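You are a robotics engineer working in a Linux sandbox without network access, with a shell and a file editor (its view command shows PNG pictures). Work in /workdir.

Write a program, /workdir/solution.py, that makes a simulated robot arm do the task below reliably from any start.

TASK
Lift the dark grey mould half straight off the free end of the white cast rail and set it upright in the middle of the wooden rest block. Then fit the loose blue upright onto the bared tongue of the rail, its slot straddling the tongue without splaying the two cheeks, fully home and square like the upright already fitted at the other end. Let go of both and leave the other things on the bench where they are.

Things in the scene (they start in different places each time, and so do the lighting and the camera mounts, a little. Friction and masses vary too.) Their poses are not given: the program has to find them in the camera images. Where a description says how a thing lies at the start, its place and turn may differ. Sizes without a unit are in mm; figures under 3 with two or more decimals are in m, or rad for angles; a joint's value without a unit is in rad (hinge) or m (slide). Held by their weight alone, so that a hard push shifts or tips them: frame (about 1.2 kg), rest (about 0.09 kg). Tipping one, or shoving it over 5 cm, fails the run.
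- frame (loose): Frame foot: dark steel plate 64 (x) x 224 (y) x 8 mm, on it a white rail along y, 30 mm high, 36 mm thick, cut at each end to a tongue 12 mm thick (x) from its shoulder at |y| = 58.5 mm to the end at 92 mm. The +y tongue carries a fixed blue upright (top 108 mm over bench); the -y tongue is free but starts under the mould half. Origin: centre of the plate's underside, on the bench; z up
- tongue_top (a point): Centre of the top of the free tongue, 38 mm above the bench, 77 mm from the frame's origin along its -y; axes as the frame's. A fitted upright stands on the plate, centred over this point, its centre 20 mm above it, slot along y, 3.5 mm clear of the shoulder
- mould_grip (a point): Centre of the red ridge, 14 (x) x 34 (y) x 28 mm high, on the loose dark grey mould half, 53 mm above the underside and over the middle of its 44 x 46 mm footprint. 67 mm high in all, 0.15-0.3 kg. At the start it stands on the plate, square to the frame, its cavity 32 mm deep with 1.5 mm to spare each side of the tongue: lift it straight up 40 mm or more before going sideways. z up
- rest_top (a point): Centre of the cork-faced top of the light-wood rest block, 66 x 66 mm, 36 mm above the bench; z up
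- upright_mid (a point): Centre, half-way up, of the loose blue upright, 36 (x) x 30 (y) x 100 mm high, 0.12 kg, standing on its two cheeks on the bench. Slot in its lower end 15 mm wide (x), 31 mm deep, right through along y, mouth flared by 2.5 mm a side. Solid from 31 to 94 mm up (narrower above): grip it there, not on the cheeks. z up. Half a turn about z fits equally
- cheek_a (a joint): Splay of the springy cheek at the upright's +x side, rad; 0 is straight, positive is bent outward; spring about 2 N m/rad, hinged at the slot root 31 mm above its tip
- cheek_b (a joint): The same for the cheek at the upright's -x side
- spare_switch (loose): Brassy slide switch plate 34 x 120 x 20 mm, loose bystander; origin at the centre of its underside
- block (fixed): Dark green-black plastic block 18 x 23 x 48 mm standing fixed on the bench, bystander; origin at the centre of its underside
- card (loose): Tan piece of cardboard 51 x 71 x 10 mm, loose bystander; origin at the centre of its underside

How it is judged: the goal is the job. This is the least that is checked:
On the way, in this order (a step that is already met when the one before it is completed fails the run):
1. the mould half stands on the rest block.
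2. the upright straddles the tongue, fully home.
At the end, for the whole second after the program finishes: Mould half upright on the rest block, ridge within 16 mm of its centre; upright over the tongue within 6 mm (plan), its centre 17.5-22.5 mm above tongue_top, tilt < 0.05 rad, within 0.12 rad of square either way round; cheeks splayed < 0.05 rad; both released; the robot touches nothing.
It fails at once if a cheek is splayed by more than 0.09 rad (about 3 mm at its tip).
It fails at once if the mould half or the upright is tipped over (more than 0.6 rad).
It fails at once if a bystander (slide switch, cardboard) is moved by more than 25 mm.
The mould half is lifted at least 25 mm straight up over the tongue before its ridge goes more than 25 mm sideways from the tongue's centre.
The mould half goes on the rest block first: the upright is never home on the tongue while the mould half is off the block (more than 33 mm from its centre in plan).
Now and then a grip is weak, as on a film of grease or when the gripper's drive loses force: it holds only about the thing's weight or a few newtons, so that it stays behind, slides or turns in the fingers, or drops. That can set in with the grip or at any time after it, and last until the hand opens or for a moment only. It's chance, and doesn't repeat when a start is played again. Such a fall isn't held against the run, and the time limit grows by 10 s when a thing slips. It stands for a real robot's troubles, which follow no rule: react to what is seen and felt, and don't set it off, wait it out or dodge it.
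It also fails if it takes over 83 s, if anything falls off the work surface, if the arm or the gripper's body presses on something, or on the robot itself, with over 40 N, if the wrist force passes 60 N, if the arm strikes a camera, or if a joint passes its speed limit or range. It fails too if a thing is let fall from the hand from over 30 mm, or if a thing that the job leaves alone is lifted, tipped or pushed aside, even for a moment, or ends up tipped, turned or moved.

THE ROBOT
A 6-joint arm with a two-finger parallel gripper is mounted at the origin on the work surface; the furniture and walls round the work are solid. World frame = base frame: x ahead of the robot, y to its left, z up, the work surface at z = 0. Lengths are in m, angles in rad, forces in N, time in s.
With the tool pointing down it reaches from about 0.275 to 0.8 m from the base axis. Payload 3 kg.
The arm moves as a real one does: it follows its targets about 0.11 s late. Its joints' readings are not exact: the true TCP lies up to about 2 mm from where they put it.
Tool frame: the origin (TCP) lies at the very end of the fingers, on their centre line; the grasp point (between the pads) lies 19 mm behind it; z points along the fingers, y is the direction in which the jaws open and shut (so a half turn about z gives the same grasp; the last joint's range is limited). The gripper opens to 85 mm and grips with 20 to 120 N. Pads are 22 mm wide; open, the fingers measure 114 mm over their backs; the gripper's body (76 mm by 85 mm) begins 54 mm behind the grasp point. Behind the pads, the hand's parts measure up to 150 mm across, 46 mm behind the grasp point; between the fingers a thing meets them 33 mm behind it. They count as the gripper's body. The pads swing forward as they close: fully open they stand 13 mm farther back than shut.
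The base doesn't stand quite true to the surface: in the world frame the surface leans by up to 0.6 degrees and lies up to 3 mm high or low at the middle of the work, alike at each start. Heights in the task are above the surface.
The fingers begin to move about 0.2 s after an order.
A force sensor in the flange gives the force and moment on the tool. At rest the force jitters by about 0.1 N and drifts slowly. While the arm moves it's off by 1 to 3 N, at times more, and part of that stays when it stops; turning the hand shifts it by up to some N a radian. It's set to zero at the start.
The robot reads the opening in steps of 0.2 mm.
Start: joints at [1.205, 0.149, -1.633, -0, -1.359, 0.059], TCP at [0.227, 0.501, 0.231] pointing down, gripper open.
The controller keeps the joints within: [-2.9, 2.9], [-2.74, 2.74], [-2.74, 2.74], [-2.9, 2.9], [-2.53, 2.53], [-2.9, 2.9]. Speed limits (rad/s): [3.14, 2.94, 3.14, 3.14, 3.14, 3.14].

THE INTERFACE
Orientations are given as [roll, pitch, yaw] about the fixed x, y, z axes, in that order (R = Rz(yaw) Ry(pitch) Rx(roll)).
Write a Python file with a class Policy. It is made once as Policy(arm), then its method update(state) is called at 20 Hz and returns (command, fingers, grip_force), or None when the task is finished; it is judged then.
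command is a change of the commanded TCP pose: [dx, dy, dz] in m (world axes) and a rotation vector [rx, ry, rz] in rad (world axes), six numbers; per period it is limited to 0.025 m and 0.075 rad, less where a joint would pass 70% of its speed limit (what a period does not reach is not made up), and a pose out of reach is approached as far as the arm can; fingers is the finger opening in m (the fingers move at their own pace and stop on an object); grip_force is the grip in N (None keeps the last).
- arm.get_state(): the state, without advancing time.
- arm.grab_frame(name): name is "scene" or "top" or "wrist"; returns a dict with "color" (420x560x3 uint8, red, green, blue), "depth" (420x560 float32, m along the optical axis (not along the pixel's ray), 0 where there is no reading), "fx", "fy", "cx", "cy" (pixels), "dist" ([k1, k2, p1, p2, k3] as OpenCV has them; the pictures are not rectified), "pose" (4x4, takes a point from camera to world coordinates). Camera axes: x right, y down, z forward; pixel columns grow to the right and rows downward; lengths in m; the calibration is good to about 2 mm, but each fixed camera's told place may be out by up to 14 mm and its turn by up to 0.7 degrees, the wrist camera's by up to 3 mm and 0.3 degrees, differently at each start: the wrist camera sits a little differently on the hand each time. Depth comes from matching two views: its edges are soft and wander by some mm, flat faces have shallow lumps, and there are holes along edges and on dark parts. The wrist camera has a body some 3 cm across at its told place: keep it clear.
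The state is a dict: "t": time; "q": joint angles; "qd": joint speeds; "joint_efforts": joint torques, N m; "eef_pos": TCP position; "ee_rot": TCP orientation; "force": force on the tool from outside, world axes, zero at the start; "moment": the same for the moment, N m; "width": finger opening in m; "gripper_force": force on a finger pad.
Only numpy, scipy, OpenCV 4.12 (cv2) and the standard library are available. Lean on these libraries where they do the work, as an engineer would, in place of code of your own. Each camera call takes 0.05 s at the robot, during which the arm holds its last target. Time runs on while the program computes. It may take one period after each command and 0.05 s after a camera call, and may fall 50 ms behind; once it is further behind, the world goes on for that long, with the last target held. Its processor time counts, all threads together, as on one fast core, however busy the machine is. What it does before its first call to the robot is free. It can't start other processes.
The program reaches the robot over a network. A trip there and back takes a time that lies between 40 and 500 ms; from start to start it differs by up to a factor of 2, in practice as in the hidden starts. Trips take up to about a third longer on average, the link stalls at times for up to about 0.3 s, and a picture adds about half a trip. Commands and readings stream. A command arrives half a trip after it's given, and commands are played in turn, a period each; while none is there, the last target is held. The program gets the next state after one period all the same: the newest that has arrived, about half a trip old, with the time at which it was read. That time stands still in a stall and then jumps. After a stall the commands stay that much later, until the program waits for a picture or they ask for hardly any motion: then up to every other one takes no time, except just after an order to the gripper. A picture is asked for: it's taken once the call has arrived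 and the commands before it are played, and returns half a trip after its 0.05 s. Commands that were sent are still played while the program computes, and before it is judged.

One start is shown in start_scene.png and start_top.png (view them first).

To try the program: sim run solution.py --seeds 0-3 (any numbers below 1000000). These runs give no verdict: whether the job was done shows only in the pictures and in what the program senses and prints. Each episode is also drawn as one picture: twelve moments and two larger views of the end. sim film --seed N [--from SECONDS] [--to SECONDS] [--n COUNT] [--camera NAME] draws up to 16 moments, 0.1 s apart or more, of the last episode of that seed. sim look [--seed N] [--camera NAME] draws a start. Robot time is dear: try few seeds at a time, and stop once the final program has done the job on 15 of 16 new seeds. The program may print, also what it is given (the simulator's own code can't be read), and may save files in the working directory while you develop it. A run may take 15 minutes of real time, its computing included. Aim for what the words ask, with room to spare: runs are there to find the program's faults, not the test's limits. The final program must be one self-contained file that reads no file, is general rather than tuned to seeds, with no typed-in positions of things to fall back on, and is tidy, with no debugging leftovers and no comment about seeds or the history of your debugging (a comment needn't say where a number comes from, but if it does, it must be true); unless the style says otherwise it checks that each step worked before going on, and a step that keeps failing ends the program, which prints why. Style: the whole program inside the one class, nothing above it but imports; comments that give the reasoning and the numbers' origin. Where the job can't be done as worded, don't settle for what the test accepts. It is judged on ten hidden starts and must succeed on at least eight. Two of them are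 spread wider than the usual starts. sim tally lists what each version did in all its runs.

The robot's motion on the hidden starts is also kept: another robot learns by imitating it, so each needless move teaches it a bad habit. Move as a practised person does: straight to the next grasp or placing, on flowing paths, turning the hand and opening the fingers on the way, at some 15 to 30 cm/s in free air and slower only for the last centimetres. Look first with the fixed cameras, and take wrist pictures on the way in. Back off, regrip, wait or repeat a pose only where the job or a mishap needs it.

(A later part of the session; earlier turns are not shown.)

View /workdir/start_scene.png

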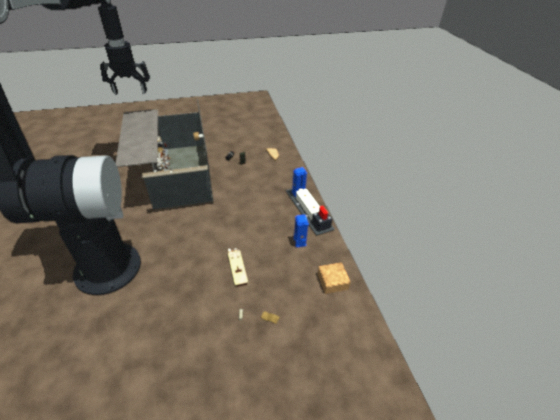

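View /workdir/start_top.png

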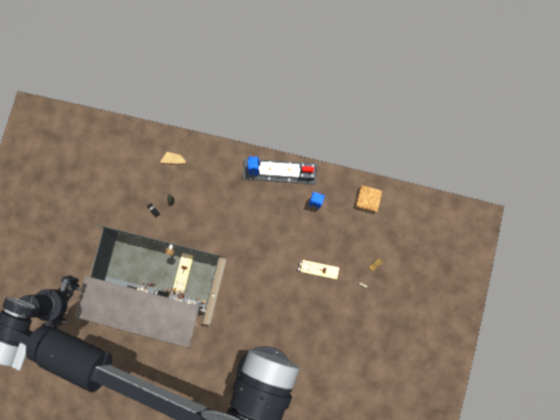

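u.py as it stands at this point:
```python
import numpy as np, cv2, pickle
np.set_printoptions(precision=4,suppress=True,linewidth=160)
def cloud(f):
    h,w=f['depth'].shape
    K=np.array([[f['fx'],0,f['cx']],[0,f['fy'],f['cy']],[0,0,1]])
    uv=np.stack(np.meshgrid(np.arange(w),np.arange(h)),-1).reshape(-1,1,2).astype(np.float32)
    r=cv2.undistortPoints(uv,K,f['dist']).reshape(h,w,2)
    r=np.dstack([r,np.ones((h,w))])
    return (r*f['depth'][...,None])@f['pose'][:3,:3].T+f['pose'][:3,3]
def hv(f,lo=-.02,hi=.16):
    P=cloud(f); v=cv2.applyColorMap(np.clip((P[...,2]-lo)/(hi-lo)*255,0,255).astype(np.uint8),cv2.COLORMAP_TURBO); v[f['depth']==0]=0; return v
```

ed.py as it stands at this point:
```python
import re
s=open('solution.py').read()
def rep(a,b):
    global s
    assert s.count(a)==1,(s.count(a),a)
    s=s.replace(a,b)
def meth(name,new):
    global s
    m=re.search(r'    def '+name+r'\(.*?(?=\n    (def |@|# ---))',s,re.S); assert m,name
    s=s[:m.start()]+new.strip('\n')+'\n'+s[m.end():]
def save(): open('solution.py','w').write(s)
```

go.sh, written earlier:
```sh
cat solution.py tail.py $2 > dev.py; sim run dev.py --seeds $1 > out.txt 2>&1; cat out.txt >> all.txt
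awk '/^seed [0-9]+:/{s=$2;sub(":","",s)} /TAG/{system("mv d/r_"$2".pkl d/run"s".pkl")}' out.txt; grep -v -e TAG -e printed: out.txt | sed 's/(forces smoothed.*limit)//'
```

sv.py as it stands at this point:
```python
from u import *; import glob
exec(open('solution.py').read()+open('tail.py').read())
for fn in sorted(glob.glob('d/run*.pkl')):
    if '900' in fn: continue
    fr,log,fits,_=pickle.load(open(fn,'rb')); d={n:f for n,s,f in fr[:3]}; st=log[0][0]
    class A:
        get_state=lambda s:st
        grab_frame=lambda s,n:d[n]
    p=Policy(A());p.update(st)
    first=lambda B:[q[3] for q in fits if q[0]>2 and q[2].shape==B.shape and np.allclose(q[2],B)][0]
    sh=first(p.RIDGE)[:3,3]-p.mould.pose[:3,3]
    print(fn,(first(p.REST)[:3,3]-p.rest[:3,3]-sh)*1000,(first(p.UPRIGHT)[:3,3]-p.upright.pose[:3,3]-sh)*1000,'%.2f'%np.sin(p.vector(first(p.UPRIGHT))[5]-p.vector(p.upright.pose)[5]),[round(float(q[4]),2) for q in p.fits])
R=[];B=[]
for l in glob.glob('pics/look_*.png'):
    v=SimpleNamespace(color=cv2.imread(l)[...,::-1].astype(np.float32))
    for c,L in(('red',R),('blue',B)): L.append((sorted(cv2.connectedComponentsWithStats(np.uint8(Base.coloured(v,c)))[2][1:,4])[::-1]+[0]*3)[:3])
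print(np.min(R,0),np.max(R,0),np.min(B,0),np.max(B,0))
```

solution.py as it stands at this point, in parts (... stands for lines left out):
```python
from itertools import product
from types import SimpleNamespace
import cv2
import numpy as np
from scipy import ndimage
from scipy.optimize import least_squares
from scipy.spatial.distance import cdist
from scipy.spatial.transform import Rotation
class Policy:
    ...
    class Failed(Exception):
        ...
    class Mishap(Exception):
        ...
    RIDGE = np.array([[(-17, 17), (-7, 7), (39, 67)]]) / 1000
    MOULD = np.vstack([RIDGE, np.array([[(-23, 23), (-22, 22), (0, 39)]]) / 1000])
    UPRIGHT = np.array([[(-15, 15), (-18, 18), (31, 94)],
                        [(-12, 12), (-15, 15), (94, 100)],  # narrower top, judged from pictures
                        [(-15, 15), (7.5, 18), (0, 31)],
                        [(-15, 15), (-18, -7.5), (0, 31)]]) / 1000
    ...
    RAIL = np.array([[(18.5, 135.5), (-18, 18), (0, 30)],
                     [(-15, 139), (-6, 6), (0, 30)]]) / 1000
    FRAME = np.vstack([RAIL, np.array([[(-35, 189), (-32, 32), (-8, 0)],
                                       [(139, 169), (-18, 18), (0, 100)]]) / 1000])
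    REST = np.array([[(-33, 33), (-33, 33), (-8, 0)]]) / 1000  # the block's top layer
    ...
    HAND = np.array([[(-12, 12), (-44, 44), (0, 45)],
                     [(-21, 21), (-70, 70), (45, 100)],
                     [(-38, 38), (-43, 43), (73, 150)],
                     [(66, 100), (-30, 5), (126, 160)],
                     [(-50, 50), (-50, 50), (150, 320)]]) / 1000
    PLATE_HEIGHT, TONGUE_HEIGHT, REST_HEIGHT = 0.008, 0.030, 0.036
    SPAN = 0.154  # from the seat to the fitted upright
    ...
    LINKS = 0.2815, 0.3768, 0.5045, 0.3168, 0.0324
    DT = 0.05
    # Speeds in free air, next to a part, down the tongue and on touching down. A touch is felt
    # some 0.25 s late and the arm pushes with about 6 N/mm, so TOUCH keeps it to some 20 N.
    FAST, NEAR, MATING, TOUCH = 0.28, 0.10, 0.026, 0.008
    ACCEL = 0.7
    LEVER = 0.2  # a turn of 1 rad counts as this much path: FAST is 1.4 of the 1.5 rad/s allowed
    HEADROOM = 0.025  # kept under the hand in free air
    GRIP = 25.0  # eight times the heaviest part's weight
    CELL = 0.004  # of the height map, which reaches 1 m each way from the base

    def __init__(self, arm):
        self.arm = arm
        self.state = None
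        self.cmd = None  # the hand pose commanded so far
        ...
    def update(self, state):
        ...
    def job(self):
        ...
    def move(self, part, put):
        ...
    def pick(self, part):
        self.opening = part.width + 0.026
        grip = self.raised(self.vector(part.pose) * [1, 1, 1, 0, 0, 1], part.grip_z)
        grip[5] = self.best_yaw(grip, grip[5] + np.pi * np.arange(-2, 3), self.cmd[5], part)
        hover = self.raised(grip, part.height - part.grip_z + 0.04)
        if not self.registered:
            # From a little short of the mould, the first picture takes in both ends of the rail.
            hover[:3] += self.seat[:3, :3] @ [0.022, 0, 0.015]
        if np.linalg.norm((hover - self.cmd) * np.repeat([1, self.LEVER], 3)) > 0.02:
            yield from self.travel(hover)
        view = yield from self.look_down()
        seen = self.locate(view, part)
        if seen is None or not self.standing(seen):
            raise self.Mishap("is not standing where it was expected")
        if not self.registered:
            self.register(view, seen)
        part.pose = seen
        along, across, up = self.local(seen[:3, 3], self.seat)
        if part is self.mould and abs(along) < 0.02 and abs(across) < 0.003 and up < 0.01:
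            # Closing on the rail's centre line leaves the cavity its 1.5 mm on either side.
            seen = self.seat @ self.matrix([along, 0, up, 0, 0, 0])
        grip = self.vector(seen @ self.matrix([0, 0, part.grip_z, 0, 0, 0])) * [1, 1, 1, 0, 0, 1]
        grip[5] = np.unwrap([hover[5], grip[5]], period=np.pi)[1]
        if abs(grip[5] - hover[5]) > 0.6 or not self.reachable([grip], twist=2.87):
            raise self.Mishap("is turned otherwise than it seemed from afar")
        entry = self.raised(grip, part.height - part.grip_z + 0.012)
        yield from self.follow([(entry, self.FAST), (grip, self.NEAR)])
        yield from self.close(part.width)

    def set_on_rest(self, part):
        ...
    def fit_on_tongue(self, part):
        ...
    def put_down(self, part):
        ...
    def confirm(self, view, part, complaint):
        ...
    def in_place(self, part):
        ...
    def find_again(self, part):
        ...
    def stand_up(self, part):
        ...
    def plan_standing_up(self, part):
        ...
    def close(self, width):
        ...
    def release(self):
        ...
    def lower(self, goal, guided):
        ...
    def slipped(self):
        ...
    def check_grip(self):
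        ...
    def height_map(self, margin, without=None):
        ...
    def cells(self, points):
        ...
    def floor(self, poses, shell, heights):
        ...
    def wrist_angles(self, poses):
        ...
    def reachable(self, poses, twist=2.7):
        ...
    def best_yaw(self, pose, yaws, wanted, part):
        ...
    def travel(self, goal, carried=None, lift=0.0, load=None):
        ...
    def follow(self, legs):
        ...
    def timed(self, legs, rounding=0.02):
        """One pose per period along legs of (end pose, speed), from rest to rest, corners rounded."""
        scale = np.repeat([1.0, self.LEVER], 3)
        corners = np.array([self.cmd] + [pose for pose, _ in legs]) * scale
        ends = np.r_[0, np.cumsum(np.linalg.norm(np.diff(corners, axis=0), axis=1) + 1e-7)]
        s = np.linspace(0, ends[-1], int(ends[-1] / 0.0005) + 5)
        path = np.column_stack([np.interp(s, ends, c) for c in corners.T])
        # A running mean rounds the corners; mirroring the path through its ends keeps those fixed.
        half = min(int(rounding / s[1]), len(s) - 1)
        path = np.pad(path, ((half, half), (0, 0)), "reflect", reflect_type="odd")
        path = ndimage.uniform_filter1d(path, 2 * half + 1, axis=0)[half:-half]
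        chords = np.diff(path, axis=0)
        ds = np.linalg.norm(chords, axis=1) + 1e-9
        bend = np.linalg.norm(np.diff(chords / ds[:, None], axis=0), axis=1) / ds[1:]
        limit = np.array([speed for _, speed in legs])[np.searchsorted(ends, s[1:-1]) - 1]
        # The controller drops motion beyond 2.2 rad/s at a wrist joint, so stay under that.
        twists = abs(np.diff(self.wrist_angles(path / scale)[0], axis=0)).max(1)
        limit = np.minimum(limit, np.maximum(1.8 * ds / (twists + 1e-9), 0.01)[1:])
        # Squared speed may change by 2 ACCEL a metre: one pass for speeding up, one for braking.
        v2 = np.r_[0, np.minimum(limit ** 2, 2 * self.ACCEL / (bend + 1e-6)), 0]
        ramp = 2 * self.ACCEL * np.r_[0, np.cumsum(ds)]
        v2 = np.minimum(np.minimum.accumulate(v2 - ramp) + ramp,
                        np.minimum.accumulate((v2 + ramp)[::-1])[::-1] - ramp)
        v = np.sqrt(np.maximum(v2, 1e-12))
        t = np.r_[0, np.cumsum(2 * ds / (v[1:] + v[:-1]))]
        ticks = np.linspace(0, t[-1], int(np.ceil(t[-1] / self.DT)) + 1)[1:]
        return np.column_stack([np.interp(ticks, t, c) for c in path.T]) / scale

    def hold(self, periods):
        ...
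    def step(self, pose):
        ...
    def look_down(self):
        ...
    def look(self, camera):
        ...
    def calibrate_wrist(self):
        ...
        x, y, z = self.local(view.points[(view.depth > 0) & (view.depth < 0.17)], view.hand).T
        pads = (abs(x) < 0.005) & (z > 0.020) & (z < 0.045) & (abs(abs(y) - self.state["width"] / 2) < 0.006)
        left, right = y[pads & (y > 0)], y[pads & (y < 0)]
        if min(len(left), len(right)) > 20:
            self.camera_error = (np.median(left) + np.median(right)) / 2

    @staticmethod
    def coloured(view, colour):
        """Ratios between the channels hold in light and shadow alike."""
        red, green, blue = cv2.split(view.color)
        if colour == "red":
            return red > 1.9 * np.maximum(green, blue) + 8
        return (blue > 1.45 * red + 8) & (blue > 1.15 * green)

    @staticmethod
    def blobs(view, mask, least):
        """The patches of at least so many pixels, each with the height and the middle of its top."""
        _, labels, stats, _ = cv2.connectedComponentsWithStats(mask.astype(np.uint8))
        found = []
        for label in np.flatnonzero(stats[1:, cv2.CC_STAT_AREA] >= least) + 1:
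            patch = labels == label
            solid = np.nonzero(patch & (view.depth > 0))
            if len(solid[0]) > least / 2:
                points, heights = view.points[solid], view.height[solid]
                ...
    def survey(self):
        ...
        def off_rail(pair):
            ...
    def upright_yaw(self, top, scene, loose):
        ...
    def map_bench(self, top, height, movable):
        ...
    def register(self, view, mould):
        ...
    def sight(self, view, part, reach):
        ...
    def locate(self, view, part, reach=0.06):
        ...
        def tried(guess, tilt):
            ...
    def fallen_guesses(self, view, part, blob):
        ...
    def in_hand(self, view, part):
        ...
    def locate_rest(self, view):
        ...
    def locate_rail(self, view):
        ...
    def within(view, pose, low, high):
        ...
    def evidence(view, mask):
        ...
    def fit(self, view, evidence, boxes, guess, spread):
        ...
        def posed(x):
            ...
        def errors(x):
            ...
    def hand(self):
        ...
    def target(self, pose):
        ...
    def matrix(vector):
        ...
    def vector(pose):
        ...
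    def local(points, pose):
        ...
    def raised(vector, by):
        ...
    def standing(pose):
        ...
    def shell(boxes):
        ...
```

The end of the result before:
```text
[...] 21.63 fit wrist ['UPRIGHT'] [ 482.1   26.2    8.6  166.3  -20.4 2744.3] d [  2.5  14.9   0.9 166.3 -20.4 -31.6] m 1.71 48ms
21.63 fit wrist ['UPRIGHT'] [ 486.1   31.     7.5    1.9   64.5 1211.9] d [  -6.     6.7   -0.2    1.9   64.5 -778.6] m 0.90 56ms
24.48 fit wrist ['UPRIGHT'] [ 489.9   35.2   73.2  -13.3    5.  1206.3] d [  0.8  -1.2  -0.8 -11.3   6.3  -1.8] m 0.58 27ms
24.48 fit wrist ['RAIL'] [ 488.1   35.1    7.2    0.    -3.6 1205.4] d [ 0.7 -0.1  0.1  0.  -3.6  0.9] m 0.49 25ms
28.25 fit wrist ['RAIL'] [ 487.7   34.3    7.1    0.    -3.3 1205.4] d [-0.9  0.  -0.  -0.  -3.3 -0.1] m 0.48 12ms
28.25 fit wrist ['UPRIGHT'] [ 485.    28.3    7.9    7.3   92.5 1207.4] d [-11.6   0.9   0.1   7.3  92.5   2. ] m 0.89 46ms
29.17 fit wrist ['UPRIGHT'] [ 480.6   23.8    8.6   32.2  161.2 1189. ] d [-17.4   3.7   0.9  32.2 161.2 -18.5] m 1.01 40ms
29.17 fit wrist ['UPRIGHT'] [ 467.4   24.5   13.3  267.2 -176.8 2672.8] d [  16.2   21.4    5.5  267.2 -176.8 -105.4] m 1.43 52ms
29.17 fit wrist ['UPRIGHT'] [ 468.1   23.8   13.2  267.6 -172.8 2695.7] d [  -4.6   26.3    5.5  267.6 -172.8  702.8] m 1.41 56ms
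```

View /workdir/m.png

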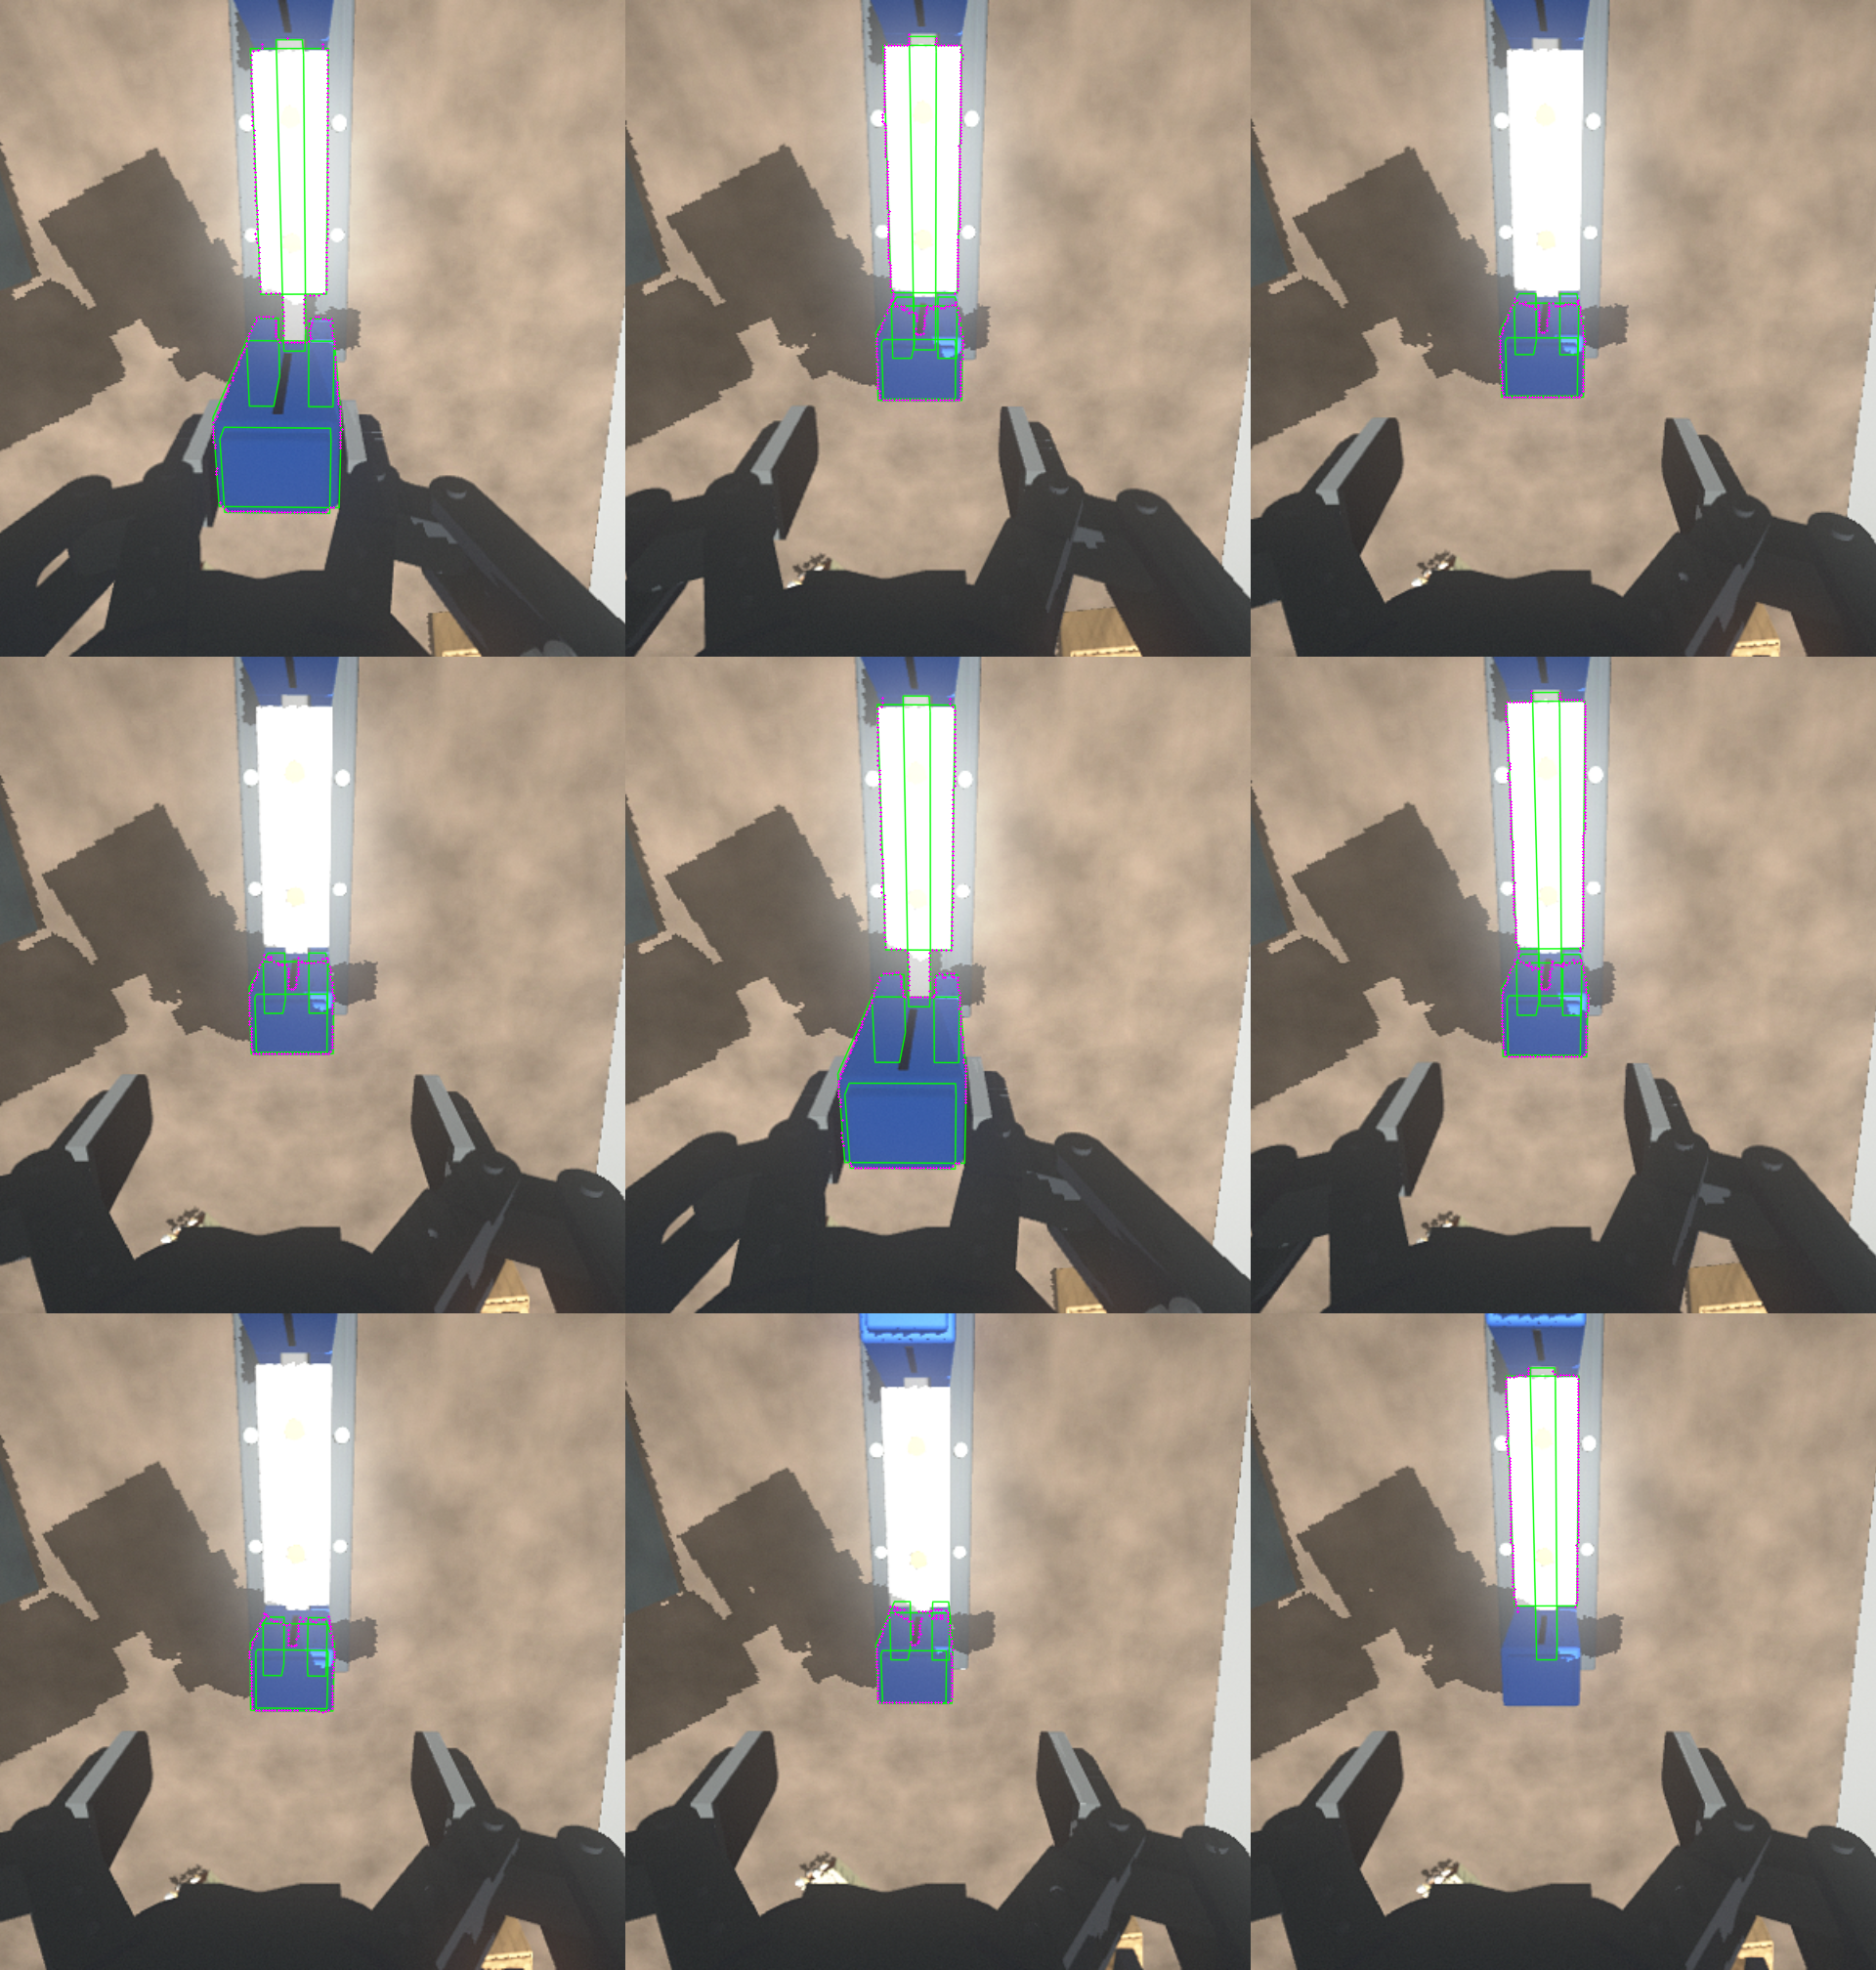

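```bash
cd /workdir; python3 -c "
from u import *
R=[]
for s,i in((1015,3),(1015,7),(1015,8),(1012,3),(1003,7),(1005,9),(1007,7)):
  c=pickle.load(open(f'd/run{s}.pkl','rb'))[0][i][2]['color'][20:300,200:320];r,g,b=np.moveaxis(c.astype(float),2,0)
  cm=lambda x:cv2.applyColorMap(np.clip(x*2.55,0,255).astype(np.uint8),cv2.COLORMAP_TURBO)
  R.append(cv2.resize(np.vstack([c[...,::-1],cm(np.maximum(b-(r+g)/2,r-g-abs(g-b)))]),None,fx=2.3,fy=2.3,interpolation=cv2.INTER_NEAREST))
  if s==1015: print(c[150:225:4,72 if i>3 else 62].tolist())
cv2.imwrite('m.png',np.hstack(R))"
```

View /workdir/m.png

```text
[[168, 173, 177], [169, 176, 179], [168, 173, 177], [168, 174, 175], [136, 137, 137], [136, 138, 137], [132, 134, 134], [129, 131, 130], [125, 128, 129], [121, 124, 123], [120, 121, 121], [115, 118, 117], [112, 113, 113], [114, 113, 114], [107, 108, 107], [106, 106, 106], [103, 103, 102], [101, 100, 100], [90, 92, 91]]
[[255, 255, 255], [255, 255, 255], [255, 255, 255], [255, 255, 255], [255, 255, 255], [255, 255, 255], [219, 219, 218], [216, 215, 214], [214, 217, 213], [214, 214, 213], [212, 212, 211], [211, 212, 210], [217, 214, 209], [94, 115, 169], [87, 109, 166], [85, 107, 165], [80, 103, 163], [76, 101, 163], [69, 96, 159]]
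[[255, 255, 255], [255, 255, 255], [255, 255, 255], [255, 255, 255], [255, 255, 255], [129, 143, 190], [127, 141, 193], [121, 136, 189], [117, 132, 187], [111, 127, 177], [106, 122, 172], [100, 116, 175], [95, 116, 178], [92, 114, 174], [88, 110, 174], [86, 109, 174], [82, 106, 172], [78, 103, 167], [78, 103, 169]]
```

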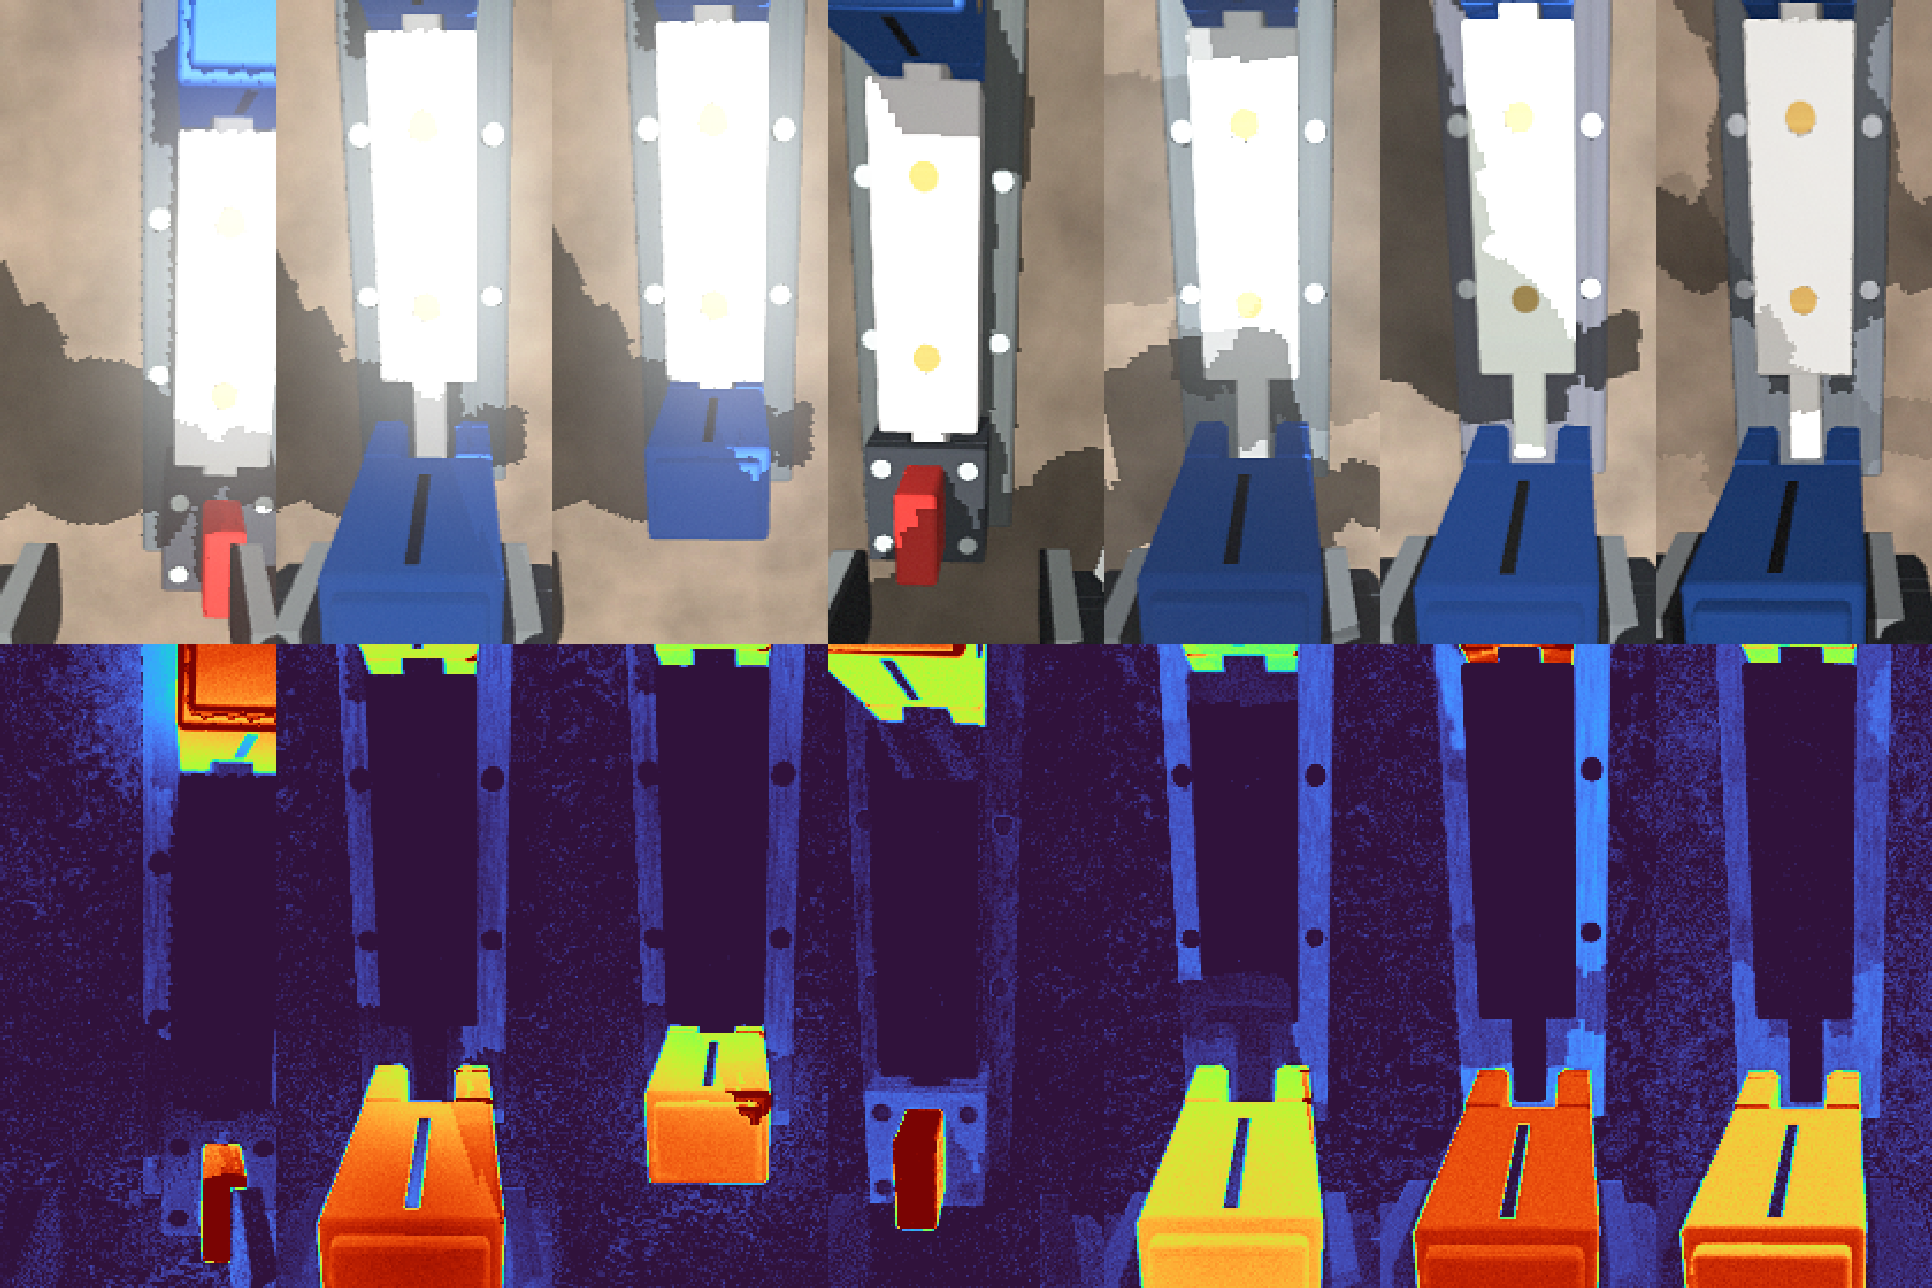

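```bash
cd /workdir; python3 - <<'E'
from ed import *
meth('coloured','''
    def coloured(view, colour):
        """Ratios between the channels hold in deep shadow. Differences hold in the white glare that
        a brightly lit rail spreads in wrist pictures: over 45 on the parts, under 30 around them.
        """
        red, green, blue = cv2.split(view.color)
        if colour == "red":
            pure, excess = red > 1.9 * np.maximum(green, blue) + 8, red - green - abs(green - blue)
        else:
            pure, excess = (blue > 1.45 * red + 8) & (blue > 1.15 * green), blue - (red + green) / 2
        return pure | (excess > 38) if view.camera == "wrist" else pure
''')
rep("""            # From a little short of the mould, the first picture takes in both ends of the rail.
            hover[:3] += self.seat[:3, :3] @ [0.022, 0, 0.015]
""","""            # From a little short of the mould, the first picture takes in both ends of the rail,
            # and with the fingers wider they don't hide a ridge that is 25 mm from its told place.
            hover[:3] += self.seat[:3, :3] @ [0.022, 0, 0.015]
            self.opening = 0.064
""")
rep("""        entry = self.raised(grip, part.height - part.grip_z + 0.012)
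""","""        self.opening = part.width + 0.026
        entry = self.raised(grip, part.height - part.grip_z + 0.012)
""")
rep("""            # Closing on the rail's centre line leaves the cavity its 1.5 mm on either side.
            seen = self.seat @ self.matrix([along, 0, up, 0, 0, 0])
""","""            # The cavity has 1.5 mm a side. The long rail gives the better direction, and for the
            # centre line the mean of rail and ridge halves the error of either.
            seen = self.seat @ self.matrix([along, across / 2, up, 0, 0, 0])
""")
rep("""        # The controller drops motion""","""        # Moving and turning have a limit each, so only the larger of the two need count.
        limit *= (ds / (np.linalg.norm(chords.reshape(-1, 2, 3), axis=2).max(1) + 1e-9))[1:]
        # The controller drops motion""")
rep("    GRIP = 25.0","    SPARE = 0.026  # opening beyond a part's width: room for the arm's 5 mm swing and more\n    GRIP = 25.0")
import ed; ed.s=ed.s.replace(" + 0.026"," + self.SPARE")
save()
E
cat > reg.py <<'E'
from u import *; import glob
exec(open('solution.py').read()+open('tail.py').read())
out={}
for fn in sorted(glob.glob('d/run*.pkl')):
    fr,log,fits,_=pickle.load(open(fn,'rb'))
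    if '900' in fn: continue
    cur={}
    class A:
        get_state=lambda s:log[0][0]
        grab_frame=lambda s,n:cur['f']
    p=Policy(A());p.state=log[0][0];cur['f']=fr[0][2];p.calibrate_wrist();p.say=lambda *a,**k:0
    same=lambda a,b:a.shape==b.shape and np.allclose(a,b)
    for i in range(3,len(fr)):
      for part in(p.mould,p.upright):
        F=[q for q in fits if q[0]==i and same(q[2],part.boxes)]
        if not F: continue
        q=min(F,key=lambda q:q[4]);cur['f']=fr[i][2];v=p.look('wrist');p.seat=[r[3] for r in fits if r[0]<=i and same(r[2],p.RAIL)][-1];part.pose=q[3];n=len(p.fits)
        held=abs(fr[i][1]['width']-part.width)<.003
        r=Base.in_hand(p,v,part) if held else p.locate(v,part)
        if r is None: print(fn,i,part.name,held,'NONE');continue
        m=min(x[4] for x in p.fits[n:]);out.setdefault((part.name,held),[]).append((m,q[4]))
        o=p.vector(np.linalg.inv(p.seat)@r)*1000
        if not held and part is p.upright and abs(o[:2]).max()<20: out.setdefault('home',[]).append(abs(o))
np.set_printoptions(precision=2)
for k,v in out.items(): print(k,len(v),np.mean(v,0),np.max(v,0))
E
python3 reg.py; bash go.sh 1015 | grep -v drawn
```

```text
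d/run1.pkl 7 upright False NONE
d/run1.pkl 9 upright False NONE
d/run3.pkl 7 upright False NONE
('mould half', False) 69 [0.48 0.56] [0.63 0.83]
('mould half', True) 29 [0.73 0.79] [0.89 0.89]
('upright', False) 77 [0.48 0.58] [0.58 1.01]
('upright', True) 33 [0.55 0.56] [0.61 0.61]
home 45 [ 0.67  0.34  0.21  2.47 16.28  4.91] [ 4.13  1.11  0.55  7.82 28.05 21.56]
seed 1015: ran (20.64 s, 0.27 s of it while the program computed)
  peaks : {'wrist_N': 19.06, 'joint_speed': 0.5}
    3.01 rail [  3.6  -0.1  -0.2   0.    0.  -20.5] m 0.52
    3.01 shift [ 14.1 -21.6  -1.1] cam -2.3 mould [-7.2 -0.   0.2  0.   0.  -3.3]
    7.28 in hand mould half [ -0.3  -0.2 -45.3   0.    0.    0. ]
    8.69 lower err [0.8 0.8] end z 0.1
    9.08 in place mould half True [   1.2   -0.4    0.     0.     0.  -145.3]
    15.18 in hand upright [  1.3  -0.1 -64.4   0.    0.    0.8]
    15.18 rail [ 0.2  0.6  0.3  0.   0.  -6. ] m 0.44
    17.69 lower err [0.9 0.4] end z -0.1
    18.91 rail [-0.3 -0.2  0.   0.   0.   2.4] m 0.48
    18.91 in place upright True [ 1.1  0.5  0.2  1.   9.1 -8.8]
    Done: the mould half is on the rest block and the upright is home.
1 run
```

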